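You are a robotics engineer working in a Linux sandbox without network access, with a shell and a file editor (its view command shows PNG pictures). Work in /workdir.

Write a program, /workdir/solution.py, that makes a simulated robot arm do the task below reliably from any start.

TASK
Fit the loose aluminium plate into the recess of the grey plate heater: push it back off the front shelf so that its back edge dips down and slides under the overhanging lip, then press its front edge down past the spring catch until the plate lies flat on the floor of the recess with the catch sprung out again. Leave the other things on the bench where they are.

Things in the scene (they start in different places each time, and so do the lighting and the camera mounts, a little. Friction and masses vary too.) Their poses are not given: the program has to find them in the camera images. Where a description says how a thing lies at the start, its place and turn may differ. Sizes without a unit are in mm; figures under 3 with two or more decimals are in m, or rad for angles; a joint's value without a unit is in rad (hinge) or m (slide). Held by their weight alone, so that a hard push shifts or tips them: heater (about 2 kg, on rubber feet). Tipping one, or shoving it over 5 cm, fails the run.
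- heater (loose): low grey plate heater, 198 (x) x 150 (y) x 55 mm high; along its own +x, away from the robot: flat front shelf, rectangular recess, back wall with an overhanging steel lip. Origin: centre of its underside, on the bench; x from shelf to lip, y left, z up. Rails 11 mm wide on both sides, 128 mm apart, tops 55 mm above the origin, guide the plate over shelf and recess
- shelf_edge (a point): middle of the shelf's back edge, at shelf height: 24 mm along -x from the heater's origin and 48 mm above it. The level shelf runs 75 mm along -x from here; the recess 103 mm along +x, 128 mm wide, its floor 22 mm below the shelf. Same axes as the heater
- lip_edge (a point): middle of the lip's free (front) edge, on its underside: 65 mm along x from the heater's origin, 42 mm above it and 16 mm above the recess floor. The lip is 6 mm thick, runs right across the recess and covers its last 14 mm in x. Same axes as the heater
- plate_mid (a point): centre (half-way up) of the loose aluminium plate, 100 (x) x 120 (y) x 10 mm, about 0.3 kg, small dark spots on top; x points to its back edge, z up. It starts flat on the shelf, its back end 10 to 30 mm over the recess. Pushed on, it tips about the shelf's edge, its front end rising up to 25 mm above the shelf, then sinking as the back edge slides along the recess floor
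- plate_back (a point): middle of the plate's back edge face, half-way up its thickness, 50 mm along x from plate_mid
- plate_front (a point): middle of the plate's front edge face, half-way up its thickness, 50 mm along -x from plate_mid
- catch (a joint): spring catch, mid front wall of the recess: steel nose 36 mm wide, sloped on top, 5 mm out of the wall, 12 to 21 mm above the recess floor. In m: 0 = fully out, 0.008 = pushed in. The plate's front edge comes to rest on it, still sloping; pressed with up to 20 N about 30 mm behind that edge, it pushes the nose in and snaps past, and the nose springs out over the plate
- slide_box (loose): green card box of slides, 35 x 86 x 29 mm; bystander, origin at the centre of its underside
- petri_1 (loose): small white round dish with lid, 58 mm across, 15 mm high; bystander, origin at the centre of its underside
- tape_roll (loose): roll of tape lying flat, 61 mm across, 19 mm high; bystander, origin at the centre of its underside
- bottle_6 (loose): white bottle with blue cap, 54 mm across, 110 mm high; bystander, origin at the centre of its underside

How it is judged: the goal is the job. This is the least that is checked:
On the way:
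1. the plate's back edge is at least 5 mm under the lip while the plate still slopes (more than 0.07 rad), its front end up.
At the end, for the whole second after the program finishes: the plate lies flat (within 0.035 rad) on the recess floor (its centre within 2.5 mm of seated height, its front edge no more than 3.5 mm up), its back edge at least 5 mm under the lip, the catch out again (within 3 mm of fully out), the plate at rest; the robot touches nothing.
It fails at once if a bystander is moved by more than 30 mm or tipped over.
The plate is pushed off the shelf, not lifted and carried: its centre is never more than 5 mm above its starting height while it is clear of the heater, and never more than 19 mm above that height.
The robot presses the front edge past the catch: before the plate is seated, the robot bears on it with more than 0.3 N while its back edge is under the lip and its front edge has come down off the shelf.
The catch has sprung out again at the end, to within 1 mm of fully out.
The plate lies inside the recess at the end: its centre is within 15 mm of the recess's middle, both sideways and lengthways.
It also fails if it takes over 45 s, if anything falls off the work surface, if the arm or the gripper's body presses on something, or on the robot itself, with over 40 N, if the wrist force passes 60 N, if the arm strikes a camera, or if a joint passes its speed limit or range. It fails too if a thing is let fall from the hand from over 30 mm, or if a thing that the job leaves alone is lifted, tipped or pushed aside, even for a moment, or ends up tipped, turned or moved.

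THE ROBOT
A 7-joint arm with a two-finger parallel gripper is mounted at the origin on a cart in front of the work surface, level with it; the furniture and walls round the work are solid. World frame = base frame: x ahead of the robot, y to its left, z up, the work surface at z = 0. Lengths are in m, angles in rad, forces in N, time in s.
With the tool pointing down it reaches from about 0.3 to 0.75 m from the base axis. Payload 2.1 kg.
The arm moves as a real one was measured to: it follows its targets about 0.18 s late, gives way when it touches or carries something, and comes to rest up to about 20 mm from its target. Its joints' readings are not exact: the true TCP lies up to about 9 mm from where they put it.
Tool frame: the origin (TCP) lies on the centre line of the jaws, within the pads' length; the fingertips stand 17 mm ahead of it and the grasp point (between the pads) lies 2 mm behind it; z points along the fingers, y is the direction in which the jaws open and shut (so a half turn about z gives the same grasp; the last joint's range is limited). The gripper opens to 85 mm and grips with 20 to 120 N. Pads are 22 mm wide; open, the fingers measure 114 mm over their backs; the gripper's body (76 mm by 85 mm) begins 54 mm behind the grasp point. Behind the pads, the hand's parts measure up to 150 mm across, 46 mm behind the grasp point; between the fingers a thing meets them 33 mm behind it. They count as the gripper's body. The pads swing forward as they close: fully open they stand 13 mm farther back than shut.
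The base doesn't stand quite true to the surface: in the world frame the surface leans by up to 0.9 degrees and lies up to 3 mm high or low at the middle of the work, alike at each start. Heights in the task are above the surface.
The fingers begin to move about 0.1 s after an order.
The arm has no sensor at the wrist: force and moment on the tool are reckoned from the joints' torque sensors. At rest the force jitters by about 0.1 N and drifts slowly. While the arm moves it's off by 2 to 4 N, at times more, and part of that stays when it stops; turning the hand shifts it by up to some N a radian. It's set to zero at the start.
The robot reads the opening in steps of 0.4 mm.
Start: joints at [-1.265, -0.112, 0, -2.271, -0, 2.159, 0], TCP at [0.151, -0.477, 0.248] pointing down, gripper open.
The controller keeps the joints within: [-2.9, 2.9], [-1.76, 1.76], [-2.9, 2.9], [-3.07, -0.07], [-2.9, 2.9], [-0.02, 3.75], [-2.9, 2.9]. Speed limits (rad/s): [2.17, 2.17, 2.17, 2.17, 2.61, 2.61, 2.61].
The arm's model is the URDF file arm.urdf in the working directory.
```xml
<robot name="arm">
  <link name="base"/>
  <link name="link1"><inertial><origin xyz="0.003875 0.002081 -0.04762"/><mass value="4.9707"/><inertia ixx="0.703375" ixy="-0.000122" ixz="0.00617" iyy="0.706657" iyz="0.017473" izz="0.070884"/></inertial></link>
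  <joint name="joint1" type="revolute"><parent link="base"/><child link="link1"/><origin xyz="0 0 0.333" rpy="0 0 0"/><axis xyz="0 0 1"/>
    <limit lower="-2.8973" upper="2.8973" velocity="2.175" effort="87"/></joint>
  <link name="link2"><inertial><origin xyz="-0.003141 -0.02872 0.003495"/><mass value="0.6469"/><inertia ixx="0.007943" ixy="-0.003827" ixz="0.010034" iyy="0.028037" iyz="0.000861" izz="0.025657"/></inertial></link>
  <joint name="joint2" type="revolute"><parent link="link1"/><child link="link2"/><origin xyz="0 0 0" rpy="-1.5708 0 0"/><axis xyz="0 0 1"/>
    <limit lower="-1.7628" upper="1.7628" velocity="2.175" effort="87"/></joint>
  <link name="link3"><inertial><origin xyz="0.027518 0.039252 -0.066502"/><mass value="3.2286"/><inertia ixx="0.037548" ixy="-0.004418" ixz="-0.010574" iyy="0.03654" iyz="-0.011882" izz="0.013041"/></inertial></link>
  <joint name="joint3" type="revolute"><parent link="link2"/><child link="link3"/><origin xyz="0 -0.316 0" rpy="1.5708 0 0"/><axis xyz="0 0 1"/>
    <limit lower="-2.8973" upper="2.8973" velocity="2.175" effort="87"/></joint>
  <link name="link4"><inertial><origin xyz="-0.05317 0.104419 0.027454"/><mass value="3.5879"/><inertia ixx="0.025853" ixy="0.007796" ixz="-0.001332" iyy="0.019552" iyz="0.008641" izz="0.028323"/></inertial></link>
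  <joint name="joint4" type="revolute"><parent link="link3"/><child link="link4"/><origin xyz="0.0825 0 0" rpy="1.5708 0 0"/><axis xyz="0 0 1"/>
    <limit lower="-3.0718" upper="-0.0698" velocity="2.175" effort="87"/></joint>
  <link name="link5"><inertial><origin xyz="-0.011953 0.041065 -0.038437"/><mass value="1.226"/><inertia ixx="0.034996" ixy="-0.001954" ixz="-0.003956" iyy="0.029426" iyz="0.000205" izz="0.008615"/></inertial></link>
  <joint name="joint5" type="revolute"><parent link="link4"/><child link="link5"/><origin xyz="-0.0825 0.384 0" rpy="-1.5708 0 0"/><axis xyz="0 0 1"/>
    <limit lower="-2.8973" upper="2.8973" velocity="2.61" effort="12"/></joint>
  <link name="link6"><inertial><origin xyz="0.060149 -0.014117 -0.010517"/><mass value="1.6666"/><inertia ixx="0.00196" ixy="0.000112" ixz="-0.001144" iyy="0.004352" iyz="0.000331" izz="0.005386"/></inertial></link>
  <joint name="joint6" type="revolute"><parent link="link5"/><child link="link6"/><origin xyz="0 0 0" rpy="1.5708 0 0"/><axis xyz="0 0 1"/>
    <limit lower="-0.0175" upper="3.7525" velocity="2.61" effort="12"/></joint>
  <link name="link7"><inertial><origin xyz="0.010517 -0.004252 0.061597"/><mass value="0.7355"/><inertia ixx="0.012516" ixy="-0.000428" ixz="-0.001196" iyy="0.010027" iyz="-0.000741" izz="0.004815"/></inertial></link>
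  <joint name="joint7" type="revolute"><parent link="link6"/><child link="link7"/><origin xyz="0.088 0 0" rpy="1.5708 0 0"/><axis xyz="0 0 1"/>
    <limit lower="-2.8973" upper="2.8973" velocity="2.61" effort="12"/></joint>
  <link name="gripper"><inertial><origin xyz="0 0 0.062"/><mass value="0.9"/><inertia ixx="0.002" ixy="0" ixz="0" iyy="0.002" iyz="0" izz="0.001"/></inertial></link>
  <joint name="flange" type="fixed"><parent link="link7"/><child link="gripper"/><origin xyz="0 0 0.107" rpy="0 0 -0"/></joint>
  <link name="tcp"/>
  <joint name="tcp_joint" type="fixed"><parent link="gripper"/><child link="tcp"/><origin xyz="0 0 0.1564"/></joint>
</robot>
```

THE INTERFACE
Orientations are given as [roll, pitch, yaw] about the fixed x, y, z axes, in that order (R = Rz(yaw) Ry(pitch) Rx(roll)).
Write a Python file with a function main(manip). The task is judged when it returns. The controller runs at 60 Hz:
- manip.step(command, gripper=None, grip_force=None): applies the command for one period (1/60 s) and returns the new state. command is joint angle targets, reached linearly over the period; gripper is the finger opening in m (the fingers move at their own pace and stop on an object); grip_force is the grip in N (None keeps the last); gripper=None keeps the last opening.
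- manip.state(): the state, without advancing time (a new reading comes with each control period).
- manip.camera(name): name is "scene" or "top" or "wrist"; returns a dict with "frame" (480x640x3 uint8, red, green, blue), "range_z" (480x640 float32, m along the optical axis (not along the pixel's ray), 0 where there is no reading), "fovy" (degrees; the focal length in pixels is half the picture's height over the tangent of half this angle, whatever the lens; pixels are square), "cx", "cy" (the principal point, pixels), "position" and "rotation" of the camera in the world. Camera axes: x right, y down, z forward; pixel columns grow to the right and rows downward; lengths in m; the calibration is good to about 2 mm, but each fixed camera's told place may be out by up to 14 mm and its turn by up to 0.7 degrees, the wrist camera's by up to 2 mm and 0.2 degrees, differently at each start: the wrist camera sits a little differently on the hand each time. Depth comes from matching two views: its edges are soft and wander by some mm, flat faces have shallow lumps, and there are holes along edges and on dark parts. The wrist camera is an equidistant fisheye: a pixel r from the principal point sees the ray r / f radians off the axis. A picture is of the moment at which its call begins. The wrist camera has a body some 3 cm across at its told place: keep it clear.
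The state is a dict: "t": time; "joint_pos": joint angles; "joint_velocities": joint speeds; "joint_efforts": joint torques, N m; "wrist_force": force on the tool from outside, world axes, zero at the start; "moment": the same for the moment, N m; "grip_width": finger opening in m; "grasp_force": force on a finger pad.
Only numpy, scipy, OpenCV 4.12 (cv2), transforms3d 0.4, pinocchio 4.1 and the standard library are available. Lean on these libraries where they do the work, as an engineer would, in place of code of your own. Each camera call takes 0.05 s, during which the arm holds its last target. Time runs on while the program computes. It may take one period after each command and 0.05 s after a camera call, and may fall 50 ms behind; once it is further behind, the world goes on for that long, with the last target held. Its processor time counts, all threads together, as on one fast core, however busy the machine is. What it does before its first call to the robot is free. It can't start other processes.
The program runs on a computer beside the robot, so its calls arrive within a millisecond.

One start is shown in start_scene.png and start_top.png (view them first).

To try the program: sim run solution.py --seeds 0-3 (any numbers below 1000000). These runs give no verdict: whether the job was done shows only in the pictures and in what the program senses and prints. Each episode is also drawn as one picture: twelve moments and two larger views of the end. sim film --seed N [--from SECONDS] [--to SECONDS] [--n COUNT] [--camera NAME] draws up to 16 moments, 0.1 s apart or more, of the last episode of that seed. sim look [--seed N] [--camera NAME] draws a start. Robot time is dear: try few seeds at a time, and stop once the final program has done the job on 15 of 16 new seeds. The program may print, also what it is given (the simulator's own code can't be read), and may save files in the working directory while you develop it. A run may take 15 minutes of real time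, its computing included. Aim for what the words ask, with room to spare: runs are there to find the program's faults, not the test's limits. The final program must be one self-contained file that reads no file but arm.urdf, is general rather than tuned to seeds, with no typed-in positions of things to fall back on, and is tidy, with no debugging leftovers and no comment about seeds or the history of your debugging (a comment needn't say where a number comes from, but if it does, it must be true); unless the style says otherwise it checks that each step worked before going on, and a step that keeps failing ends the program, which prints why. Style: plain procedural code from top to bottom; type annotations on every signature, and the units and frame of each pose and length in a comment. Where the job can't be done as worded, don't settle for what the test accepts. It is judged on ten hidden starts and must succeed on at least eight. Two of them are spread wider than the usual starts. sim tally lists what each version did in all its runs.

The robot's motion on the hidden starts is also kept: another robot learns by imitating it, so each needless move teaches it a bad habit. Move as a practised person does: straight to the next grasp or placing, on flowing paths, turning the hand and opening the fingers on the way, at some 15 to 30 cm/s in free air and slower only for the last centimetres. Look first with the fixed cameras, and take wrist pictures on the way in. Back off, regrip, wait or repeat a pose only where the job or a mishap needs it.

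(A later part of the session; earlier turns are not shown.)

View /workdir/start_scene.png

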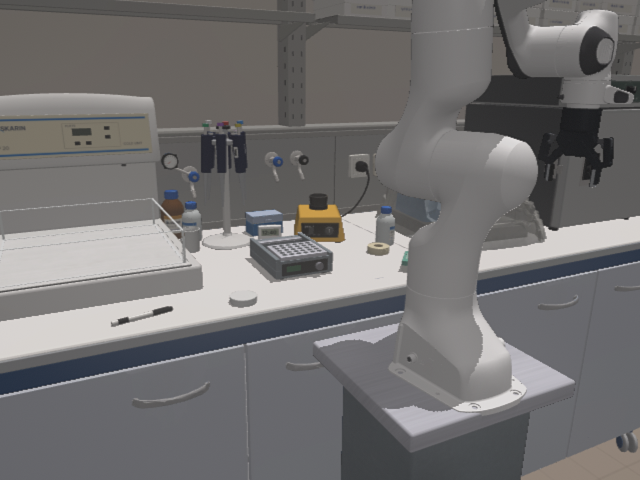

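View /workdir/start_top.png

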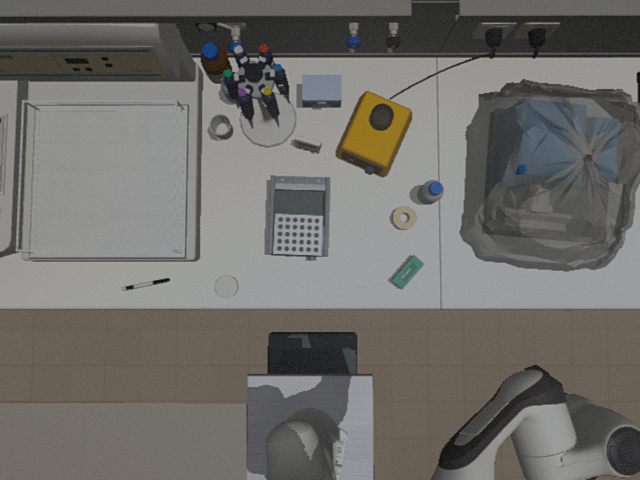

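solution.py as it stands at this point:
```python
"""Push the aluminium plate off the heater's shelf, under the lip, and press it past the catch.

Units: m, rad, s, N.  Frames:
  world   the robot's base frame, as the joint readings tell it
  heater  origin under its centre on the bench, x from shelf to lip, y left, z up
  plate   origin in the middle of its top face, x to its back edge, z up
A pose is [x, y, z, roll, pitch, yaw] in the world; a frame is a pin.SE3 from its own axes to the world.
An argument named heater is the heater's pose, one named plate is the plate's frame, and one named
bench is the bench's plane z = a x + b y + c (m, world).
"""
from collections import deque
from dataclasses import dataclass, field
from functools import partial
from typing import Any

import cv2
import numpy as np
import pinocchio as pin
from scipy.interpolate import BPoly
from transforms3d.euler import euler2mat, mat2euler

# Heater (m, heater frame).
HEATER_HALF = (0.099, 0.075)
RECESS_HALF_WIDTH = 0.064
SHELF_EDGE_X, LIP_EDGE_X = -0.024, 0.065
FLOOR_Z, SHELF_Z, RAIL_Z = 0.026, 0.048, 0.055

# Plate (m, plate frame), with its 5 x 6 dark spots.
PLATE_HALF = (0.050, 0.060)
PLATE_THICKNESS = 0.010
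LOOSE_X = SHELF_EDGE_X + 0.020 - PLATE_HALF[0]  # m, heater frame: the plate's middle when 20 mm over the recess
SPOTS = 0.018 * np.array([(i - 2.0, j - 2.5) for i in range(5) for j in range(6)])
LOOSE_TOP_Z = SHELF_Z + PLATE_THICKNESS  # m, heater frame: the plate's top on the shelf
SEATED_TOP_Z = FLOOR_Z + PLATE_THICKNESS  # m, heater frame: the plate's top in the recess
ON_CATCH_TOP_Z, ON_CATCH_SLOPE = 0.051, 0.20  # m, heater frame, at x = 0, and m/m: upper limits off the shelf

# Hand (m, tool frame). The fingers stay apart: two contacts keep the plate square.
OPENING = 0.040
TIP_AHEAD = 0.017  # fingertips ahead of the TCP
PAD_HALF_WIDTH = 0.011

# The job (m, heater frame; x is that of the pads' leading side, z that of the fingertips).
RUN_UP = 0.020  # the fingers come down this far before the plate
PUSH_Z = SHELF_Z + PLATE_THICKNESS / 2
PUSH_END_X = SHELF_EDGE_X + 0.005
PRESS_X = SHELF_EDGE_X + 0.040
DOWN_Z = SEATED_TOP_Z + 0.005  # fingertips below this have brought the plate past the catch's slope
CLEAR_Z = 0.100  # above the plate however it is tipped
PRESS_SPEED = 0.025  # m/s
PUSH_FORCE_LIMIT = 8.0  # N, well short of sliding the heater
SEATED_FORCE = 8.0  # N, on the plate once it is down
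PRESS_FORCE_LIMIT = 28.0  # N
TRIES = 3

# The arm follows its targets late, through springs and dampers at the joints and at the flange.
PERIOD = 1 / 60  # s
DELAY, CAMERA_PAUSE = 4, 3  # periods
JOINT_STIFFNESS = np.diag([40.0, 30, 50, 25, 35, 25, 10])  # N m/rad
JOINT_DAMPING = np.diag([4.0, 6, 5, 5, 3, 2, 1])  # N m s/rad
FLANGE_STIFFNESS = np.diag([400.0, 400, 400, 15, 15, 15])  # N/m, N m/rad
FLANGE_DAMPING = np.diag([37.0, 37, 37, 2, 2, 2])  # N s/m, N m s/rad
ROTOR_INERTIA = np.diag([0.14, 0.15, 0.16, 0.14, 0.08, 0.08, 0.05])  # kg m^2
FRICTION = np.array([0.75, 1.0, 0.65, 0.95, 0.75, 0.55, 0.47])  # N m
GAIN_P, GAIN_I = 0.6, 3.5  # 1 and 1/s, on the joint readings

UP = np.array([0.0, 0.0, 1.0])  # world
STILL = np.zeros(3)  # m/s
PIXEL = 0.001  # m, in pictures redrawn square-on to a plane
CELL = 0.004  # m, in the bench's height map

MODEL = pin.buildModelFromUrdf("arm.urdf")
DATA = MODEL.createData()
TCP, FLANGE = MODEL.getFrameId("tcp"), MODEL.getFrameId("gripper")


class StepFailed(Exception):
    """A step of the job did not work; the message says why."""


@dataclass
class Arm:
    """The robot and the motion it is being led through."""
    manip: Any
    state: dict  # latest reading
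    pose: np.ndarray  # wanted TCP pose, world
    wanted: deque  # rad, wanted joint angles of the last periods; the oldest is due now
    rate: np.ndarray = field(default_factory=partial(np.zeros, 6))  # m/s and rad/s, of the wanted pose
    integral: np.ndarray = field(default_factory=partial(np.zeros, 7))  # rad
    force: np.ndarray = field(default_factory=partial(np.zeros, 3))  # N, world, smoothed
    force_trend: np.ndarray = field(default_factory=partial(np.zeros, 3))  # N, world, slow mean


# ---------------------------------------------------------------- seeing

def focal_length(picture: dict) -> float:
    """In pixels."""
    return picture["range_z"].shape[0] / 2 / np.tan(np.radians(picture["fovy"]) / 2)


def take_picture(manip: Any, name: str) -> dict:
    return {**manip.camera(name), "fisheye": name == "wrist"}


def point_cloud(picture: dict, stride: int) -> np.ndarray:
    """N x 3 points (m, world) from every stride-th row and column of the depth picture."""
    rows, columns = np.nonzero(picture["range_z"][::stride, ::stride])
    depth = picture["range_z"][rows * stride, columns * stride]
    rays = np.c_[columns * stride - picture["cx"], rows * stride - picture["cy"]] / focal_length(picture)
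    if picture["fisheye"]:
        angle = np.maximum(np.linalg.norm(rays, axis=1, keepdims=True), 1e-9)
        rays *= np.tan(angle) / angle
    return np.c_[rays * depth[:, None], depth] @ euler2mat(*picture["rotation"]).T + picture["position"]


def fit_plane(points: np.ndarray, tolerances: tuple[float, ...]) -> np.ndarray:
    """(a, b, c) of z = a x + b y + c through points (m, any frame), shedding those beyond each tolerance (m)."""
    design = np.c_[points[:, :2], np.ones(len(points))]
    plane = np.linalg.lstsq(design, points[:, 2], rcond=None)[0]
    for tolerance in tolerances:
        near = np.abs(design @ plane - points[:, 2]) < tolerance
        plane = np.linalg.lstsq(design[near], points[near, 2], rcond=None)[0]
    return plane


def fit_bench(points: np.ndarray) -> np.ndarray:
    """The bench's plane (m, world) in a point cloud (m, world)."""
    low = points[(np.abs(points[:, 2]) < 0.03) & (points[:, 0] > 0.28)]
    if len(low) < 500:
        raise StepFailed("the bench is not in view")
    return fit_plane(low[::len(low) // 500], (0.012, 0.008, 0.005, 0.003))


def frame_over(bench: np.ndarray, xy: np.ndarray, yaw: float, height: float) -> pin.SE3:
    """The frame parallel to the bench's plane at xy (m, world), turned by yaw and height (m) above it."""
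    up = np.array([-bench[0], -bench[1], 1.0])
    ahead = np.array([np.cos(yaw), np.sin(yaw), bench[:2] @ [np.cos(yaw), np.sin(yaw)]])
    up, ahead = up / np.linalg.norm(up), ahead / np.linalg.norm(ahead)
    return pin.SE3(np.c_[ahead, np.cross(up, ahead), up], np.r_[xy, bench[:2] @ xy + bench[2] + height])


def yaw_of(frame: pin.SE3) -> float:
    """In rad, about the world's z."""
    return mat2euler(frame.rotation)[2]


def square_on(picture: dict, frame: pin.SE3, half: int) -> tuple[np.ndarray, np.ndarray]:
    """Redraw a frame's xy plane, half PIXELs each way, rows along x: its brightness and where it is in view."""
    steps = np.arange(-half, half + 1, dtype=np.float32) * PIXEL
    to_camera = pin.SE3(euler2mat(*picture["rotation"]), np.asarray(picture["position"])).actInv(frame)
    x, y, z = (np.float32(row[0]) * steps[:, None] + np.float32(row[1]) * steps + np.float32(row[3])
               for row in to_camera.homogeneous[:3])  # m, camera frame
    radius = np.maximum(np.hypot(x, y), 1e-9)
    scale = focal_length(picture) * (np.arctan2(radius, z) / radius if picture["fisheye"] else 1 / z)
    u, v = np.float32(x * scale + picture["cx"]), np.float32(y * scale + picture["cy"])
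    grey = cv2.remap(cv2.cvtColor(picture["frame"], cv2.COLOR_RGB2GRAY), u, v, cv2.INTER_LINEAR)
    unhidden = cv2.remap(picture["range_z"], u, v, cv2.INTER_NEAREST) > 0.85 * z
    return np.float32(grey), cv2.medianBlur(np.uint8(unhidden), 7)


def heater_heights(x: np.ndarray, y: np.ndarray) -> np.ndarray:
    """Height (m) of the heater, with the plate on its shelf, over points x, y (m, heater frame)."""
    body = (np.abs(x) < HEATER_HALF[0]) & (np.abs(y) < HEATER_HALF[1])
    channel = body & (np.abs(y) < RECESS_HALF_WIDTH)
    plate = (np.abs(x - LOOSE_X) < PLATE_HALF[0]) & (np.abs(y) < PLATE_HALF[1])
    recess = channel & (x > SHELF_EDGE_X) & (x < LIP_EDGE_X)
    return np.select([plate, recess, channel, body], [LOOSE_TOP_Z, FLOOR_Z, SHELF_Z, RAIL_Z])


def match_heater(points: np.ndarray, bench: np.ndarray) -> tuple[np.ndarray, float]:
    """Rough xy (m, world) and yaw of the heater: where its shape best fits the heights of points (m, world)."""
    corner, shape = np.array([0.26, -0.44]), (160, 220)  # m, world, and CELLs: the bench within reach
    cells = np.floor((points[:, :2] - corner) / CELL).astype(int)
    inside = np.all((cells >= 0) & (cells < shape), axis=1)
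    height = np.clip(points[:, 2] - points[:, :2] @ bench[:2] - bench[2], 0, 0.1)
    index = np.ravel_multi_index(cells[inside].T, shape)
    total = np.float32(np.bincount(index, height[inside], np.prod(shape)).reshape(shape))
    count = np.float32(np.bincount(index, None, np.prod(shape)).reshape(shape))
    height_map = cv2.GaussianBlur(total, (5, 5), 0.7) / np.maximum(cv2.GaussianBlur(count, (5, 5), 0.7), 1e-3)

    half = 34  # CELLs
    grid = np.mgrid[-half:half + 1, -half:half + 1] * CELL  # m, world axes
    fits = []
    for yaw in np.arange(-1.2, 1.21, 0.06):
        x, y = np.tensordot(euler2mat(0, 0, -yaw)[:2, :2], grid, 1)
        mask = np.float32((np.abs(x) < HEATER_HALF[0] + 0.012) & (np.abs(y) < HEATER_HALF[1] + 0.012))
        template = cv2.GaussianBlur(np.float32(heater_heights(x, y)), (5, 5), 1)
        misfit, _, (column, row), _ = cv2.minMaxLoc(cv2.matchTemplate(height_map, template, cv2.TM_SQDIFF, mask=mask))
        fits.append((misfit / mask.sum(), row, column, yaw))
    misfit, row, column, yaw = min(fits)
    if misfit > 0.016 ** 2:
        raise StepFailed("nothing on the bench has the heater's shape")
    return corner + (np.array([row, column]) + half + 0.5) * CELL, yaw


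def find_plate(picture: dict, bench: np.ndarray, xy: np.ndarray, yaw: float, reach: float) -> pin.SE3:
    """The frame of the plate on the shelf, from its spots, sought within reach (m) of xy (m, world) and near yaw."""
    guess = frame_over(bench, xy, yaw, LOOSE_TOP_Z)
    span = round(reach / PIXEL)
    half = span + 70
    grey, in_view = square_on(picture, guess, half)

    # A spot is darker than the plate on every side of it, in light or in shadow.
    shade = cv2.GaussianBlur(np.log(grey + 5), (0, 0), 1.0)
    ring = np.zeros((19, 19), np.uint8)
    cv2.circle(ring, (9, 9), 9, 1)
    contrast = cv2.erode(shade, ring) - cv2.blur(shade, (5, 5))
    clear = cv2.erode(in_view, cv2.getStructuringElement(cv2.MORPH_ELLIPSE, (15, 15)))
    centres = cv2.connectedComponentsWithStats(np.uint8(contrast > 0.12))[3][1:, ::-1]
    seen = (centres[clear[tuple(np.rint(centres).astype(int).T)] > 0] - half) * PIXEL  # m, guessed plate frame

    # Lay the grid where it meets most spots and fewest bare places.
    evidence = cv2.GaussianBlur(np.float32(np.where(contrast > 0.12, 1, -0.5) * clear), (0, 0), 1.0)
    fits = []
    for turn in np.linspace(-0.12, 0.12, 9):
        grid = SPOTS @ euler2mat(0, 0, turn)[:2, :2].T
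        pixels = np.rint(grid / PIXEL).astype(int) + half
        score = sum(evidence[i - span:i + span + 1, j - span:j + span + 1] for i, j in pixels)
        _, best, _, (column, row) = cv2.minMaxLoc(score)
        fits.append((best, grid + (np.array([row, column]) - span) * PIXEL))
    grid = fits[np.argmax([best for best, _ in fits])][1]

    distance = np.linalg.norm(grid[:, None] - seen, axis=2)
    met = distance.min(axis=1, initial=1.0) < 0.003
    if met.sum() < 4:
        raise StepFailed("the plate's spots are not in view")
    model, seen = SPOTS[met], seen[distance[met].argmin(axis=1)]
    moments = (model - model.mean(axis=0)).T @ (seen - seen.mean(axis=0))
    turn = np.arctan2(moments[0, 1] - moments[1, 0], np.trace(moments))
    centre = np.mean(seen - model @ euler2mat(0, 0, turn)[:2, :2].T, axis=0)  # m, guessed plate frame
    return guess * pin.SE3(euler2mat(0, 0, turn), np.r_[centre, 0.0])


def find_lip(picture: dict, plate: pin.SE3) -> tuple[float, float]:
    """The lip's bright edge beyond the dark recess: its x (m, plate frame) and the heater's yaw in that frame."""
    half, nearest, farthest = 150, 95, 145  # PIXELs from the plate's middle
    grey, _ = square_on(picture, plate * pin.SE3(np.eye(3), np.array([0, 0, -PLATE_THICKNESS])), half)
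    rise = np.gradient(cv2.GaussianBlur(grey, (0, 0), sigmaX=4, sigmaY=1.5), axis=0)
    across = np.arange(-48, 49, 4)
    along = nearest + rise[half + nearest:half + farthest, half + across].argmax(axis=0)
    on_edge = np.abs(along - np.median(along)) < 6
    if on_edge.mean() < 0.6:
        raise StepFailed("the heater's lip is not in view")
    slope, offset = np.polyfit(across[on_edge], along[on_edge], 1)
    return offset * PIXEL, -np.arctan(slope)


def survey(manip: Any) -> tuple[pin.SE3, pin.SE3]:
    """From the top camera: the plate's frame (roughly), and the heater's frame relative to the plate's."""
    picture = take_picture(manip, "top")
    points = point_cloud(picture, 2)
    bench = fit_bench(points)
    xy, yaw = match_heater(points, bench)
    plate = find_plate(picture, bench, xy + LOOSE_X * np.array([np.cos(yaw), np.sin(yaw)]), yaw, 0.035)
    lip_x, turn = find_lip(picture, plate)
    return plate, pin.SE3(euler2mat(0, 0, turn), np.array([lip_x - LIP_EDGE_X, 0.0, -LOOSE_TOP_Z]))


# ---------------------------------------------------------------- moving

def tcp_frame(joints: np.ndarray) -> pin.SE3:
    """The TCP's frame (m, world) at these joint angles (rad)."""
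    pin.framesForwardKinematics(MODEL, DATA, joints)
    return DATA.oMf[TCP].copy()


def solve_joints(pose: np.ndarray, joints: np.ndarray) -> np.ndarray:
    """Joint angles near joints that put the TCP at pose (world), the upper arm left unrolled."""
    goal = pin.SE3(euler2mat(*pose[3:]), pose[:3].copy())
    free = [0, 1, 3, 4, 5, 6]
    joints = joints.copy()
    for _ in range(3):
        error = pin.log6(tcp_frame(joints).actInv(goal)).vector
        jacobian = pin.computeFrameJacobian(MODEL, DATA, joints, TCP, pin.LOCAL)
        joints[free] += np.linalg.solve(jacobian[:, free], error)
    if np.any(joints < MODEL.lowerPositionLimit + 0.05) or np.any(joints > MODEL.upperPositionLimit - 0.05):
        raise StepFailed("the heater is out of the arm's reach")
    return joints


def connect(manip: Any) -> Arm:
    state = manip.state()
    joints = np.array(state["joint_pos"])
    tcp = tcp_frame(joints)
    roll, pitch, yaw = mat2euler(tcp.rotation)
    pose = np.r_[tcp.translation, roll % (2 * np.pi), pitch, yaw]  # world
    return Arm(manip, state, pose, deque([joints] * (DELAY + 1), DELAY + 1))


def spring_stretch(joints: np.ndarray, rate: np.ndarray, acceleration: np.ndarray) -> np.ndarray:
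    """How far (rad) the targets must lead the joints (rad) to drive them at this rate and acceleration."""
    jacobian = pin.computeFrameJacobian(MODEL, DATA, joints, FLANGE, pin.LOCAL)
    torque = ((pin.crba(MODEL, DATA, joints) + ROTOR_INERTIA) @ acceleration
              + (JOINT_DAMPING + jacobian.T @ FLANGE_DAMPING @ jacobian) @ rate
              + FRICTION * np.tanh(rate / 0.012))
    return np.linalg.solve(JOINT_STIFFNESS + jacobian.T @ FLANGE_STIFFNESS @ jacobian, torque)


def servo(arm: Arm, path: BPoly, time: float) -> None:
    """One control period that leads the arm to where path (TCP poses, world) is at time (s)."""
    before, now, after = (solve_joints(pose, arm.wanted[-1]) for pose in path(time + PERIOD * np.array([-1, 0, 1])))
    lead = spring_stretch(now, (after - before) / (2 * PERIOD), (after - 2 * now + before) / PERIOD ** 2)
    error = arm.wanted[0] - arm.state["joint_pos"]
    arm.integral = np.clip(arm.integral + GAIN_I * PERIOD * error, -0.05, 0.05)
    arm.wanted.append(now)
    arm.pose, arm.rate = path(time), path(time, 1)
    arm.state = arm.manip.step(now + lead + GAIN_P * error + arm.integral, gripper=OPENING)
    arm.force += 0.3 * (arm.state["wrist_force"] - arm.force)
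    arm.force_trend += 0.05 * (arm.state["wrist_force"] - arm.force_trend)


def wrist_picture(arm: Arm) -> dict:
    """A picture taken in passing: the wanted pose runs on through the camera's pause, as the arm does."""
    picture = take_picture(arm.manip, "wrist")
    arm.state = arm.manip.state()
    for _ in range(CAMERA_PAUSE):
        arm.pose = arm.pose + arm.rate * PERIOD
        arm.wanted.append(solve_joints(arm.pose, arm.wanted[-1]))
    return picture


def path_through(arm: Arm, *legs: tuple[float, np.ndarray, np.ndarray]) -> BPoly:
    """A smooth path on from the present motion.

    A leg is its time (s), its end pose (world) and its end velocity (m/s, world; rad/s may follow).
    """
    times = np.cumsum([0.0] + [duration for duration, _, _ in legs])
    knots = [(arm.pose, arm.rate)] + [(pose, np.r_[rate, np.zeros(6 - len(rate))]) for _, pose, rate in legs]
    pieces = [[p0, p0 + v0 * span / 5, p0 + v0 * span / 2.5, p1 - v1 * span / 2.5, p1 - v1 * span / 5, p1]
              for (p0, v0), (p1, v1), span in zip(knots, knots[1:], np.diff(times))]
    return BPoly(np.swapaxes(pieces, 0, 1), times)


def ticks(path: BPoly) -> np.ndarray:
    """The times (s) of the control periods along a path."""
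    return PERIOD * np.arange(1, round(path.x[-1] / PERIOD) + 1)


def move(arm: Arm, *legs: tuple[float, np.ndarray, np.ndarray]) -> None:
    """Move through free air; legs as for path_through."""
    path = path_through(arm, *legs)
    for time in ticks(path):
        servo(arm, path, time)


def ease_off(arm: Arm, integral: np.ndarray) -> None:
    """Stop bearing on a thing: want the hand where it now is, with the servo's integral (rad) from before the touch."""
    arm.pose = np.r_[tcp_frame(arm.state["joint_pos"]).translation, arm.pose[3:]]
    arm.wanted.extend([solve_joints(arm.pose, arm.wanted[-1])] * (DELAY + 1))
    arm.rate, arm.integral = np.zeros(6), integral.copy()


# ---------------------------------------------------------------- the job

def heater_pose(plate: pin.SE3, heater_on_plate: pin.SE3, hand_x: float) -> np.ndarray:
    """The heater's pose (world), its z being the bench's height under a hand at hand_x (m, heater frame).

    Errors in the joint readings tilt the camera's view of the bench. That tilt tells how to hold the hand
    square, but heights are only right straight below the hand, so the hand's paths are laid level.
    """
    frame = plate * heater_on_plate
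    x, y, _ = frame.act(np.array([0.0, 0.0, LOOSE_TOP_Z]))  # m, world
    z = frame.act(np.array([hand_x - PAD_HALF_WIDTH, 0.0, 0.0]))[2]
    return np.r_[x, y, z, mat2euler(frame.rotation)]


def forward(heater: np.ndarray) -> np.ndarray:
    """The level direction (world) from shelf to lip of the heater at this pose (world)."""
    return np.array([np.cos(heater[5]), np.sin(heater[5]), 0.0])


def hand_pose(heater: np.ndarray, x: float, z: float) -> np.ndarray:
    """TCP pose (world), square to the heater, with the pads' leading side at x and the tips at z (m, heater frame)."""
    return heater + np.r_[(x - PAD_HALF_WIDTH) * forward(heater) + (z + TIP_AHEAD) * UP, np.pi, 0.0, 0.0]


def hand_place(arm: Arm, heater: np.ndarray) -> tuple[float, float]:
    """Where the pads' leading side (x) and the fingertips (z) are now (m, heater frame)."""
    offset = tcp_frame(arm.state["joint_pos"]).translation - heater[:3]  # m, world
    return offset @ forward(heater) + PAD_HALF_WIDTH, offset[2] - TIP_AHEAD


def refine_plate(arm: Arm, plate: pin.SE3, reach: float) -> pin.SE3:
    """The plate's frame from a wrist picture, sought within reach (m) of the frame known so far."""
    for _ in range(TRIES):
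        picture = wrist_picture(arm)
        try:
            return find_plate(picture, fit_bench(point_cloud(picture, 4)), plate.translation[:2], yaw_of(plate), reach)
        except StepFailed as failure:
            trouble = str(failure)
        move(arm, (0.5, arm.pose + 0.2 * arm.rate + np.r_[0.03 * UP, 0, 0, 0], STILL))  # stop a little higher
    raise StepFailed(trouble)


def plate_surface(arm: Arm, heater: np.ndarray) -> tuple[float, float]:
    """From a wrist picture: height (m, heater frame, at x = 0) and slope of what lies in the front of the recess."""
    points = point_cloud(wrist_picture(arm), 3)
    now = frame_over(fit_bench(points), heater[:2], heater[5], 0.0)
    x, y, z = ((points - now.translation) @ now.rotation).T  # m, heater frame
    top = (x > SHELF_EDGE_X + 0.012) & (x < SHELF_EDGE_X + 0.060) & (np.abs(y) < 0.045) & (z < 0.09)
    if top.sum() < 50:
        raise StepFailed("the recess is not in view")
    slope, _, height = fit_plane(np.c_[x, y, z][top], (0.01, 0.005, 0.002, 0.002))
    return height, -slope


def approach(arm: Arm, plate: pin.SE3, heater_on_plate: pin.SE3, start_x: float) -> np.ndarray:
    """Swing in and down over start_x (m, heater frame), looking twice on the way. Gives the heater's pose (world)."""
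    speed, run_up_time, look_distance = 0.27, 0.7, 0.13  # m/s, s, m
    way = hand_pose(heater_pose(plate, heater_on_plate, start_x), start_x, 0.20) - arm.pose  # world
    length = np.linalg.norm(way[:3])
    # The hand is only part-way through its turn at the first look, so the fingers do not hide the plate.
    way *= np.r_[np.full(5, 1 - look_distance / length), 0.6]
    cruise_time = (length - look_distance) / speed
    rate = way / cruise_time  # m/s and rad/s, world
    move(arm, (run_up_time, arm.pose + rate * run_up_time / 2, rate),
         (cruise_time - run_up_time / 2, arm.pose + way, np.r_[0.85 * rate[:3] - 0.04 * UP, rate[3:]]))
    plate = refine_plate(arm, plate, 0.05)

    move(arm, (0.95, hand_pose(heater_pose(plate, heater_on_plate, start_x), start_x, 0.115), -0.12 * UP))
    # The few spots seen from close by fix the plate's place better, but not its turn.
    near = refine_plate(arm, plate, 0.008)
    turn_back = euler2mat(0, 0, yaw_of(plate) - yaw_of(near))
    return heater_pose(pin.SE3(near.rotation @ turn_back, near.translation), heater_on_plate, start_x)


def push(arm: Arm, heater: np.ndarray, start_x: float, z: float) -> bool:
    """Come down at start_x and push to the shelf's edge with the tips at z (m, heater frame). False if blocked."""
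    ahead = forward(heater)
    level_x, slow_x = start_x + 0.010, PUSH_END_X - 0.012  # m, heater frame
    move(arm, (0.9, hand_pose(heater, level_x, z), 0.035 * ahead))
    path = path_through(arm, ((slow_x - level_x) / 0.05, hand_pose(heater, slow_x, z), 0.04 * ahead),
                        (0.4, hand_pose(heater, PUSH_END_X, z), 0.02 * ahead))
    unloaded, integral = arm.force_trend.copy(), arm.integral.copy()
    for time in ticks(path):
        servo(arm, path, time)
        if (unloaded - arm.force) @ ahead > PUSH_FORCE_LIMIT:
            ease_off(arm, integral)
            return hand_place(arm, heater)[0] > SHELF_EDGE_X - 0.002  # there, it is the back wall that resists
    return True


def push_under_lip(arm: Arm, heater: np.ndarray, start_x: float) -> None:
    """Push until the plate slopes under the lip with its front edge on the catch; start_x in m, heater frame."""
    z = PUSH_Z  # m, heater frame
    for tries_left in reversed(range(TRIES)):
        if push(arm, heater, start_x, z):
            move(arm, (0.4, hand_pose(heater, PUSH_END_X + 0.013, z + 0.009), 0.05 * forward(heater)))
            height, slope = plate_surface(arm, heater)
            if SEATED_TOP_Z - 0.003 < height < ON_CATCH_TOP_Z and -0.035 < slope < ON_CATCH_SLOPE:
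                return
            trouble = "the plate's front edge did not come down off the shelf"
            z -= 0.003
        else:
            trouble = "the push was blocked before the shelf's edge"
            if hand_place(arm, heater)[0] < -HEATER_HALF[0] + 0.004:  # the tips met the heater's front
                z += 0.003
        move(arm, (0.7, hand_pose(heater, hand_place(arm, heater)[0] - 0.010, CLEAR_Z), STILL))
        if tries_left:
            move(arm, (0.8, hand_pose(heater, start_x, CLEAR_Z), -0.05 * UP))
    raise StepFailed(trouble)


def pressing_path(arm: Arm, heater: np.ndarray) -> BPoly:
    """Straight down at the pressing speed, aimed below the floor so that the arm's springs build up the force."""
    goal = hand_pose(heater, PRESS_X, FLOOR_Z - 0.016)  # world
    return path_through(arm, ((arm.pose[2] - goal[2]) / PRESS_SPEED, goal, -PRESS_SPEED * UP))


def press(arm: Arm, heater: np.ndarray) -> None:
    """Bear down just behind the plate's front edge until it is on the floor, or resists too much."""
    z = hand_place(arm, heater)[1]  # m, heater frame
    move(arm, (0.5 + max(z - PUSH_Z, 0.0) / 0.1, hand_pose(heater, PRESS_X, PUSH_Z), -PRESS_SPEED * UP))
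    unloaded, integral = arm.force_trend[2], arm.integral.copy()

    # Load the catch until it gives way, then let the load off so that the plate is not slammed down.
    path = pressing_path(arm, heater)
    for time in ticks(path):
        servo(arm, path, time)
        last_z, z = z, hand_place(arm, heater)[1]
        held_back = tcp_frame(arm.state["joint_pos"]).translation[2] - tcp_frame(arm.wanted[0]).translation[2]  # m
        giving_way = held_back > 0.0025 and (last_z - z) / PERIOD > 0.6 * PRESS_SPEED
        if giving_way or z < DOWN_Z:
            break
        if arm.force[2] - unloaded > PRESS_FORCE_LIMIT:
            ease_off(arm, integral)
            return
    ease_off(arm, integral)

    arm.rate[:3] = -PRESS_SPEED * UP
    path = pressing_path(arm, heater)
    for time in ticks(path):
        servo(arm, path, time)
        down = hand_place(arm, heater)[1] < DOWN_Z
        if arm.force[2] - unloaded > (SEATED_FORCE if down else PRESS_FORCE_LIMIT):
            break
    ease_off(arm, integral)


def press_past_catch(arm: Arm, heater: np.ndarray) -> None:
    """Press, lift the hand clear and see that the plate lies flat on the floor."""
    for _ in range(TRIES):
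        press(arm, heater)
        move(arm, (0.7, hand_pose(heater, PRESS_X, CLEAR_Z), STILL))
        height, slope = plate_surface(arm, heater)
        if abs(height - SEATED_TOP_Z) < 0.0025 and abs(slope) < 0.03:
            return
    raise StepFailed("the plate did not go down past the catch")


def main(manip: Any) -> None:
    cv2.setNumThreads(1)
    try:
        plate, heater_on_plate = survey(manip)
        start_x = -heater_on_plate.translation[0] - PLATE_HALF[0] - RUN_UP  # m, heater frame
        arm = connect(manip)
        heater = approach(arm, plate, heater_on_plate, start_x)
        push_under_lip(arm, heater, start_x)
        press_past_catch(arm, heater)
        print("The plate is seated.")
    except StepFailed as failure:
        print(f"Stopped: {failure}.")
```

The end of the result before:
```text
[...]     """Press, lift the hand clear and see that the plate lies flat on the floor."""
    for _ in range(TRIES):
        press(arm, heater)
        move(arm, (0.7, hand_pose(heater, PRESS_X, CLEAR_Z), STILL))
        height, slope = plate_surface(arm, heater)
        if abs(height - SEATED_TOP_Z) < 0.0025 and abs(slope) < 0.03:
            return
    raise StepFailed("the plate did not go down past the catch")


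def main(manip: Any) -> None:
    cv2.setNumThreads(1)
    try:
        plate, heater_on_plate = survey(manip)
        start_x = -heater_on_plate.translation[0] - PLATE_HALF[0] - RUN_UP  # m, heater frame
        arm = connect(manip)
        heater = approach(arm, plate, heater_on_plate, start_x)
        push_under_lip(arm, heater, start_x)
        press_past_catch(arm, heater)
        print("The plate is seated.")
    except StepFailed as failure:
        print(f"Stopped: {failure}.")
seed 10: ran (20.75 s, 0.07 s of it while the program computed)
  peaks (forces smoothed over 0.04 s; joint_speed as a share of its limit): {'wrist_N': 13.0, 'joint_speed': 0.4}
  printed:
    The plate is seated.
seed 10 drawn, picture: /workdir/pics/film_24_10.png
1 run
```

```bash
cd /workdir; python3 - <<'E'
s=open('solution.py').read()
for a,b in [("ON_CATCH_TOP_Z, ON_CATCH_SLOPE = 0.051, 0.20  # m, heater frame, at x = 0, and m/m: upper limits off the shelf\n","ON_CATCH_TOP_Z = 0.051  # m, heater frame: once off the shelf, the plate's top is lower than this at x = 0\nON_CATCH_SLOPE = 0.20  # m/m: and it slopes less than this\n"),
("-HEATER_HALF[0] + 0.004:","-HEATER_HALF[0] + 0.008:"),
("def connect(manip: Any) -> Arm:\n",'def connect(manip: Any) -> Arm:\n    """The arm, wanted where it now stands."""\n')]:
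    assert a in s; s=s.replace(a,b)
open('solution.py','w').write(s)
E
sim run solution.py --seeds 100-107
```

```text
seed 100: ran (10.0 s, 0.08 s of it while the program computed)
  peaks (forces smoothed over 0.04 s; joint_speed as a share of its limit): {'wrist_N': 9.62, 'joint_speed': 0.34}
  printed:
    The plate is seated.
seed 101: ran (10.58 s, 0.08 s of it while the program computed)
  peaks (forces smoothed over 0.04 s; joint_speed as a share of its limit): {'wrist_N': 11.28, 'joint_speed': 0.35}
  printed:
    The plate is seated.
seed 102: ran (10.52 s, 0.08 s of it while the program computed)
  peaks (forces smoothed over 0.04 s; joint_speed as a share of its limit): {'wrist_N': 10.45, 'joint_speed': 0.37}
  printed:
    The plate is seated.
seed 103: ran (9.68 s, 0.08 s of it while the program computed)
  peaks (forces smoothed over 0.04 s; joint_speed as a share of its limit): {'wrist_N': 10.88, 'joint_speed': 0.31}
  printed:
    The plate is seated.
seed 104: ran (10.47 s, 0.08 s of it while the program computed)
  peaks (forces smoothed over 0.04 s; joint_speed as a share of its limit): {'wrist_N': 9.49, 'joint_speed': 0.37}
  printed:
    The plate is seated.
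seed 105: ran (11.0 s, 0.07 s of it while the program computed)
  peaks (forces smoothed over 0.04 s; joint_speed as a share of its limit): {'wrist_N': 10.93, 'joint_speed': 0.41}
  printed:
    The plate is seated.
seed 106: ran (9.94 s, 0.07 s of it while the program computed)
  peaks (forces smoothed over 0.04 s; joint_speed as a share of its limit): {'wrist_N': 10.11, 'joint_speed': 0.33}
  printed:
    The plate is seated.
seed 107: ran (10.09 s, 0.07 s of it while the program computed)
  peaks (forces smoothed over 0.04 s; joint_speed as a share of its limit): {'wrist_N': 9.2, 'joint_speed': 0.34}
  printed:
    The plate is seated.
seed 100 drawn, picture: /workdir/pics/film_32_100.png
seed 101 drawn, picture: /workdir/pics/film_32_101.png
seed 102 drawn, picture: /workdir/pics/film_32_102.png
seed 103 drawn, picture: /workdir/pics/film_32_103.png
seed 104 drawn, picture: /workdir/pics/film_32_104.png
seed 105 drawn, picture: /workdir/pics/film_32_105.png
seed 106 drawn, picture: /workdir/pics/film_32_106.png
seed 107 drawn, picture: /workdir/pics/film_32_107.png
8 run
```

```bash
cd /workdir; sim run solution.py --seeds 108-115 | grep -v drawn; python3 -c "
import cv2,glob,numpy as np
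I=[cv2.imread(glob.glob(f'pics/film_*_{s}.png')[0])[760:1060,100:500] for s in range(100,116)]
cv2.imwrite('pics/m.png',np.vstack([np.hstack(I[i:i+4]) for i in range(0,16,4)]))"; sim film --seed 110 --from 3.8 --to 8.6 --n 16 --camera wrist | tee /tmp/f; cp $(grep -o '/workdir/pics/.*png' /tmp/f) pics/m2.png; sim tally
```

View /workdir/pics/m.png

View /workdir/pics/m2.png

```text
seed 108: ran (10.63 s, 0.08 s of it while the program computed)
  peaks (forces smoothed over 0.04 s; joint_speed as a share of its limit): {'wrist_N': 13.25, 'joint_speed': 0.36}
  printed:
    The plate is seated.
seed 109: ran (10.52 s, 0.08 s of it while the program computed)
  peaks (forces smoothed over 0.04 s; joint_speed as a share of its limit): {'wrist_N': 11.7, 'joint_speed': 0.37}
  printed:
    The plate is seated.
seed 110: ran (10.47 s, 0.09 s of it while the program computed)
  peaks (forces smoothed over 0.04 s; joint_speed as a share of its limit): {'wrist_N': 10.94, 'joint_speed': 0.35}
  printed:
    The plate is seated.
seed 111: ran (9.99 s, 0.09 s of it while the program computed)
  peaks (forces smoothed over 0.04 s; joint_speed as a share of its limit): {'wrist_N': 10.27, 'joint_speed': 0.34}
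  printed:
    The plate is seated.
seed 112: ran (10.93 s, 0.07 s of it while the program computed)
  peaks (forces smoothed over 0.04 s; joint_speed as a share of its limit): {'wrist_N': 9.39, 'joint_speed': 0.41}
  printed:
    The plate is seated.
seed 113: ran (10.52 s, 0.09 s of it while the program computed)
  peaks (forces smoothed over 0.04 s; joint_speed as a share of its limit): {'wrist_N': 9.81, 'joint_speed': 0.38}
  printed:
    The plate is seated.
seed 114: ran (9.85 s, 0.08 s of it while the program computed)
  peaks (forces smoothed over 0.04 s; joint_speed as a share of its limit): {'wrist_N': 10.71, 'joint_speed': 0.31}
  printed:
    The plate is seated.
seed 115: ran (10.47 s, 0.08 s of it while the program computed)
  peaks (forces smoothed over 0.04 s; joint_speed as a share of its limit): {'wrist_N': 11.76, 'joint_speed': 0.38}
  printed:
    The plate is seated.
8 run
picture: /workdir/pics/part_0_110.png
version 1, grab.py: 4 runs, on seeds 0-3; peak wrist force 0 N, highest fall 0 mm, largest shift of a thing to be left alone 0 mm
version 2, e1.py: 2 runs, on seeds 1-2; peak wrist force 1 N, highest fall 0 mm, largest shift of a thing to be left alone 0 mm
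version 3, dev.py: 1 runs, on seeds 1; peak wrist force 18 N, highest fall 1 mm, largest shift of a thing to be left alone 0 mm
version 4, dev.py: 4 runs, on seeds 2-5; peak wrist force 1 N, highest fall 0 mm, largest shift of a thing to be left alone 0 mm
version 5, dev.py: 3 runs, on seeds 2-4; peak wrist force 21 N, highest fall 1 mm, largest shift of a thing to be left alone 0 mm
version 6, dev.py: 4 runs, on seeds 5-8; peak wrist force 13 N, highest fall 1 mm, largest shift of a thing to be left alone 0 mm
version 7, dev.py: 5 runs, on seeds 5,9-12; peak wrist force 11 N, highest fall 2 mm, largest shift of a thing to be left alone 0 mm
version 8, high.py: 1 runs, on seeds 10; peak wrist force 13 N, highest fall 1 mm, largest shift of a thing to be left alone 0 mm
version 9, solution.py as it stands: 16 runs, on seeds 100-115; peak wrist force 13 N, highest fall 2 mm, largest shift of a thing to be left alone 0 mm
```

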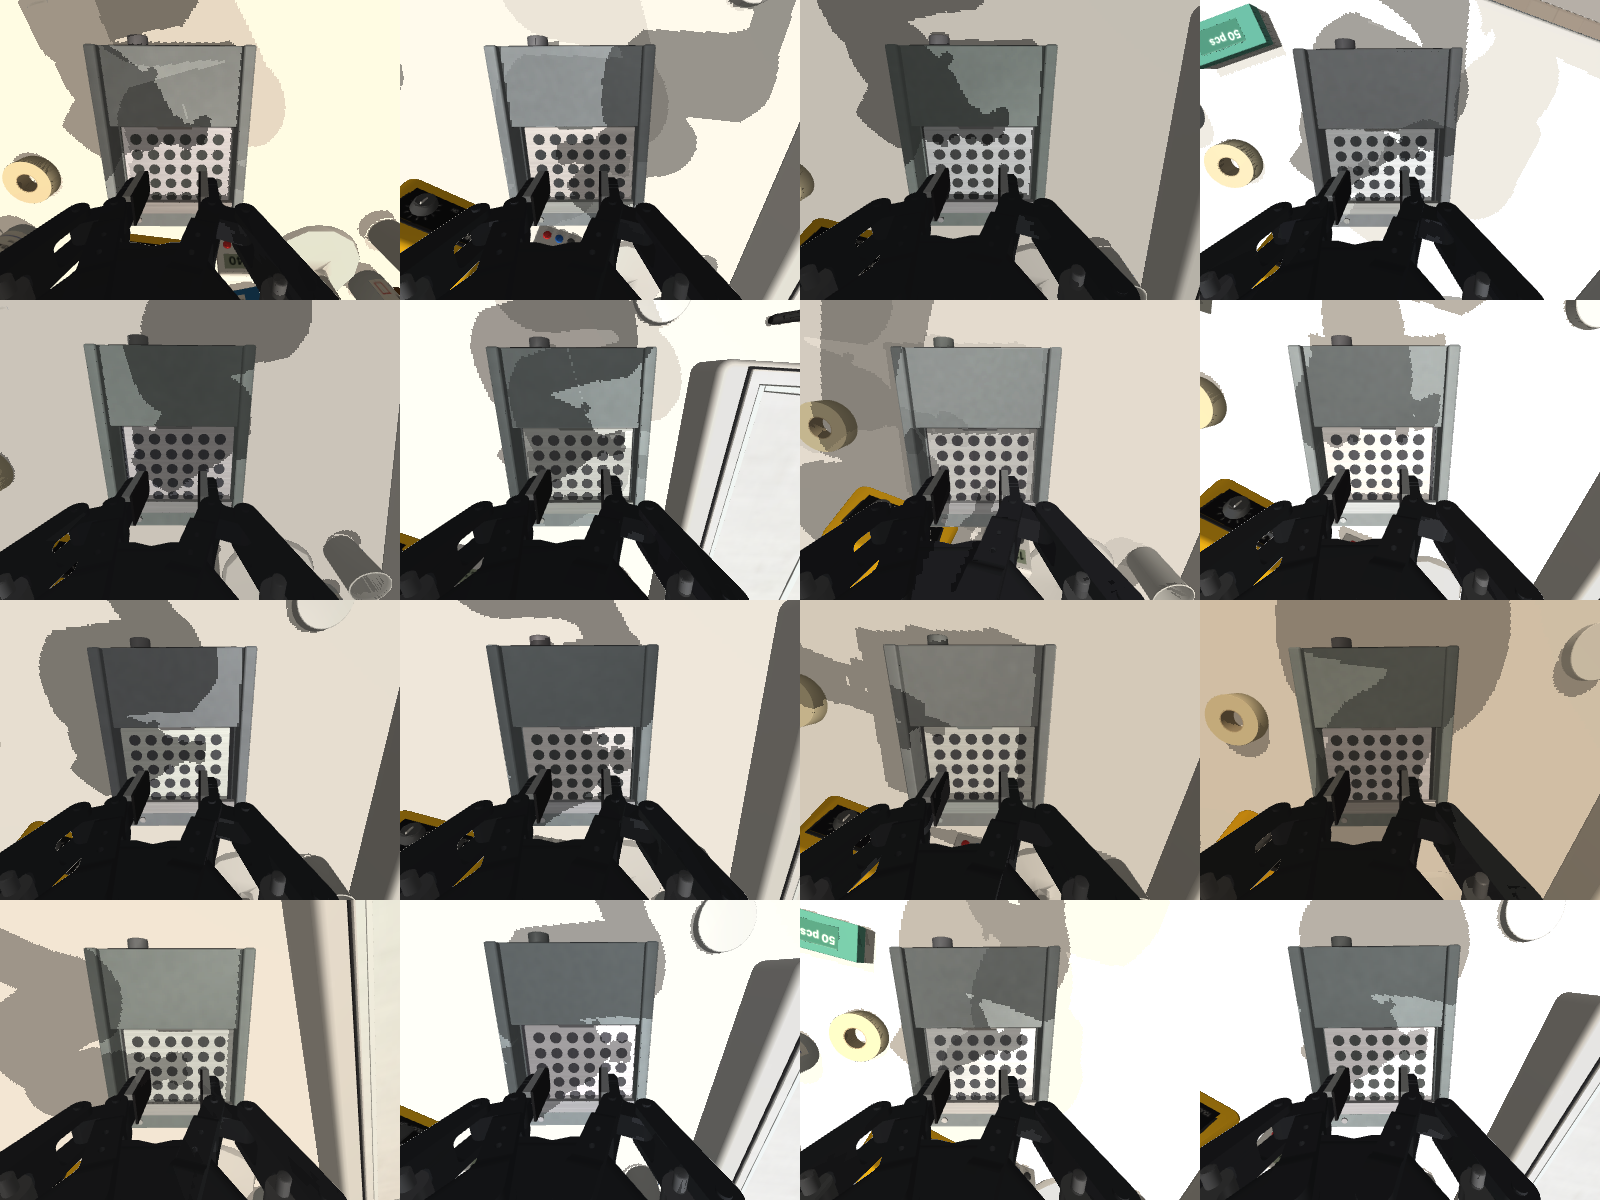

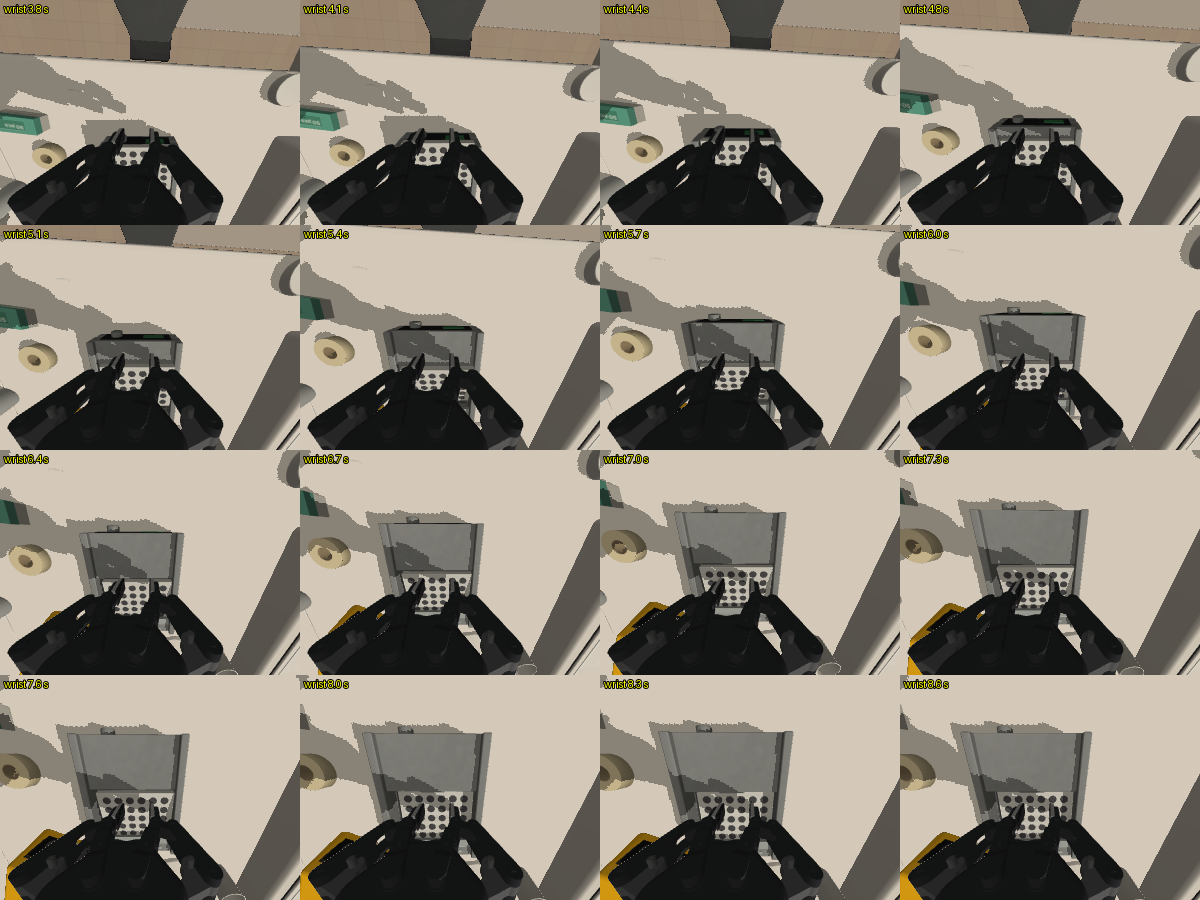

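```bash
cd /workdir; python3 -c "
import cv2,glob,numpy as np
I=[cv2.resize(cv2.normalize(cv2.imread(glob.glob(f'pics/film_*_{s}.png')[0])[872:902,235:315],None,0,255,cv2.NORM_MINMAX),None,fx=5,fy=5,interpolation=cv2.INTER_CUBIC) for s in range(100,116)]
cv2.imwrite('pics/m.png',np.vstack([np.hstack(I[i:i+4]) for i in range(0,16,4)]))"
mkdir -p dev; for f in *.py *.txt *.sh d; do [ $f != solution.py ] && mv $f dev/; done; rm -rf __pycache__; ls; grep -nE "DBG|seed|open\(" solution.py
```

View /workdir/pics/m.png

```text
arm.urdf
dev
pics
solution.py
start_scene.png
start_top.png
```

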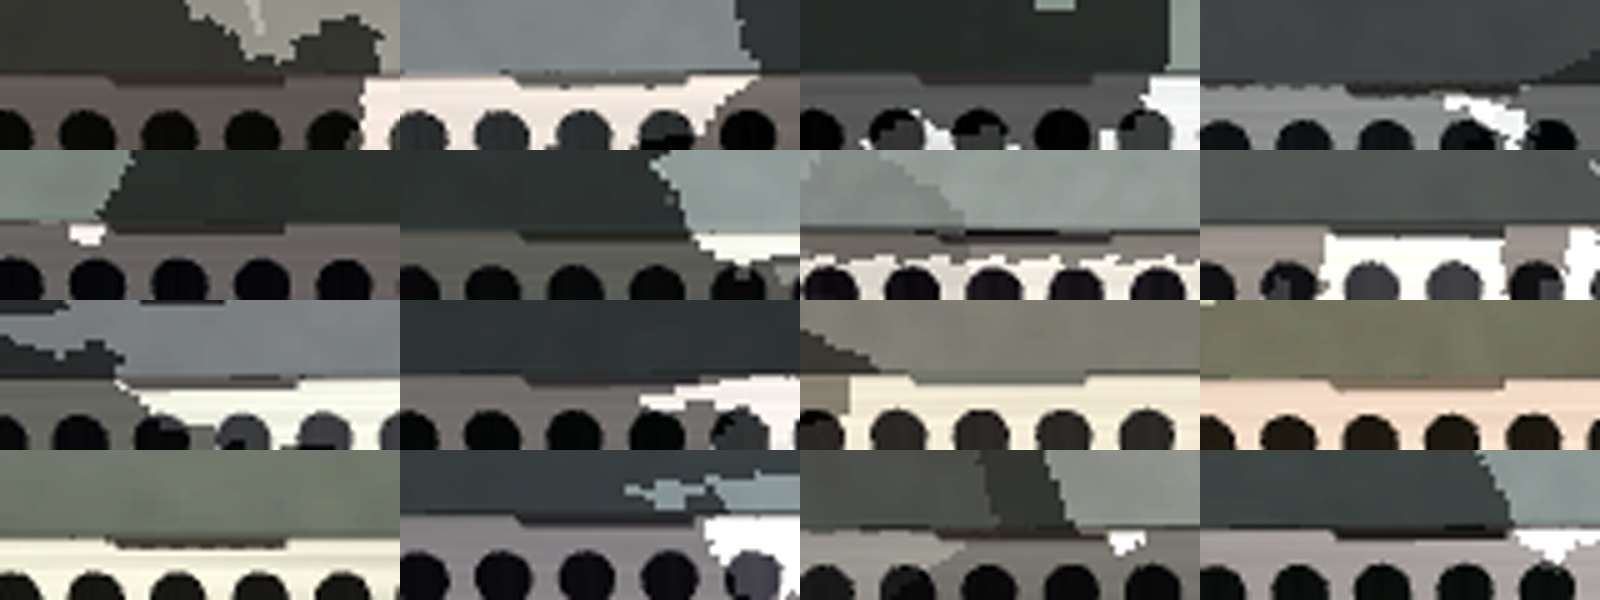

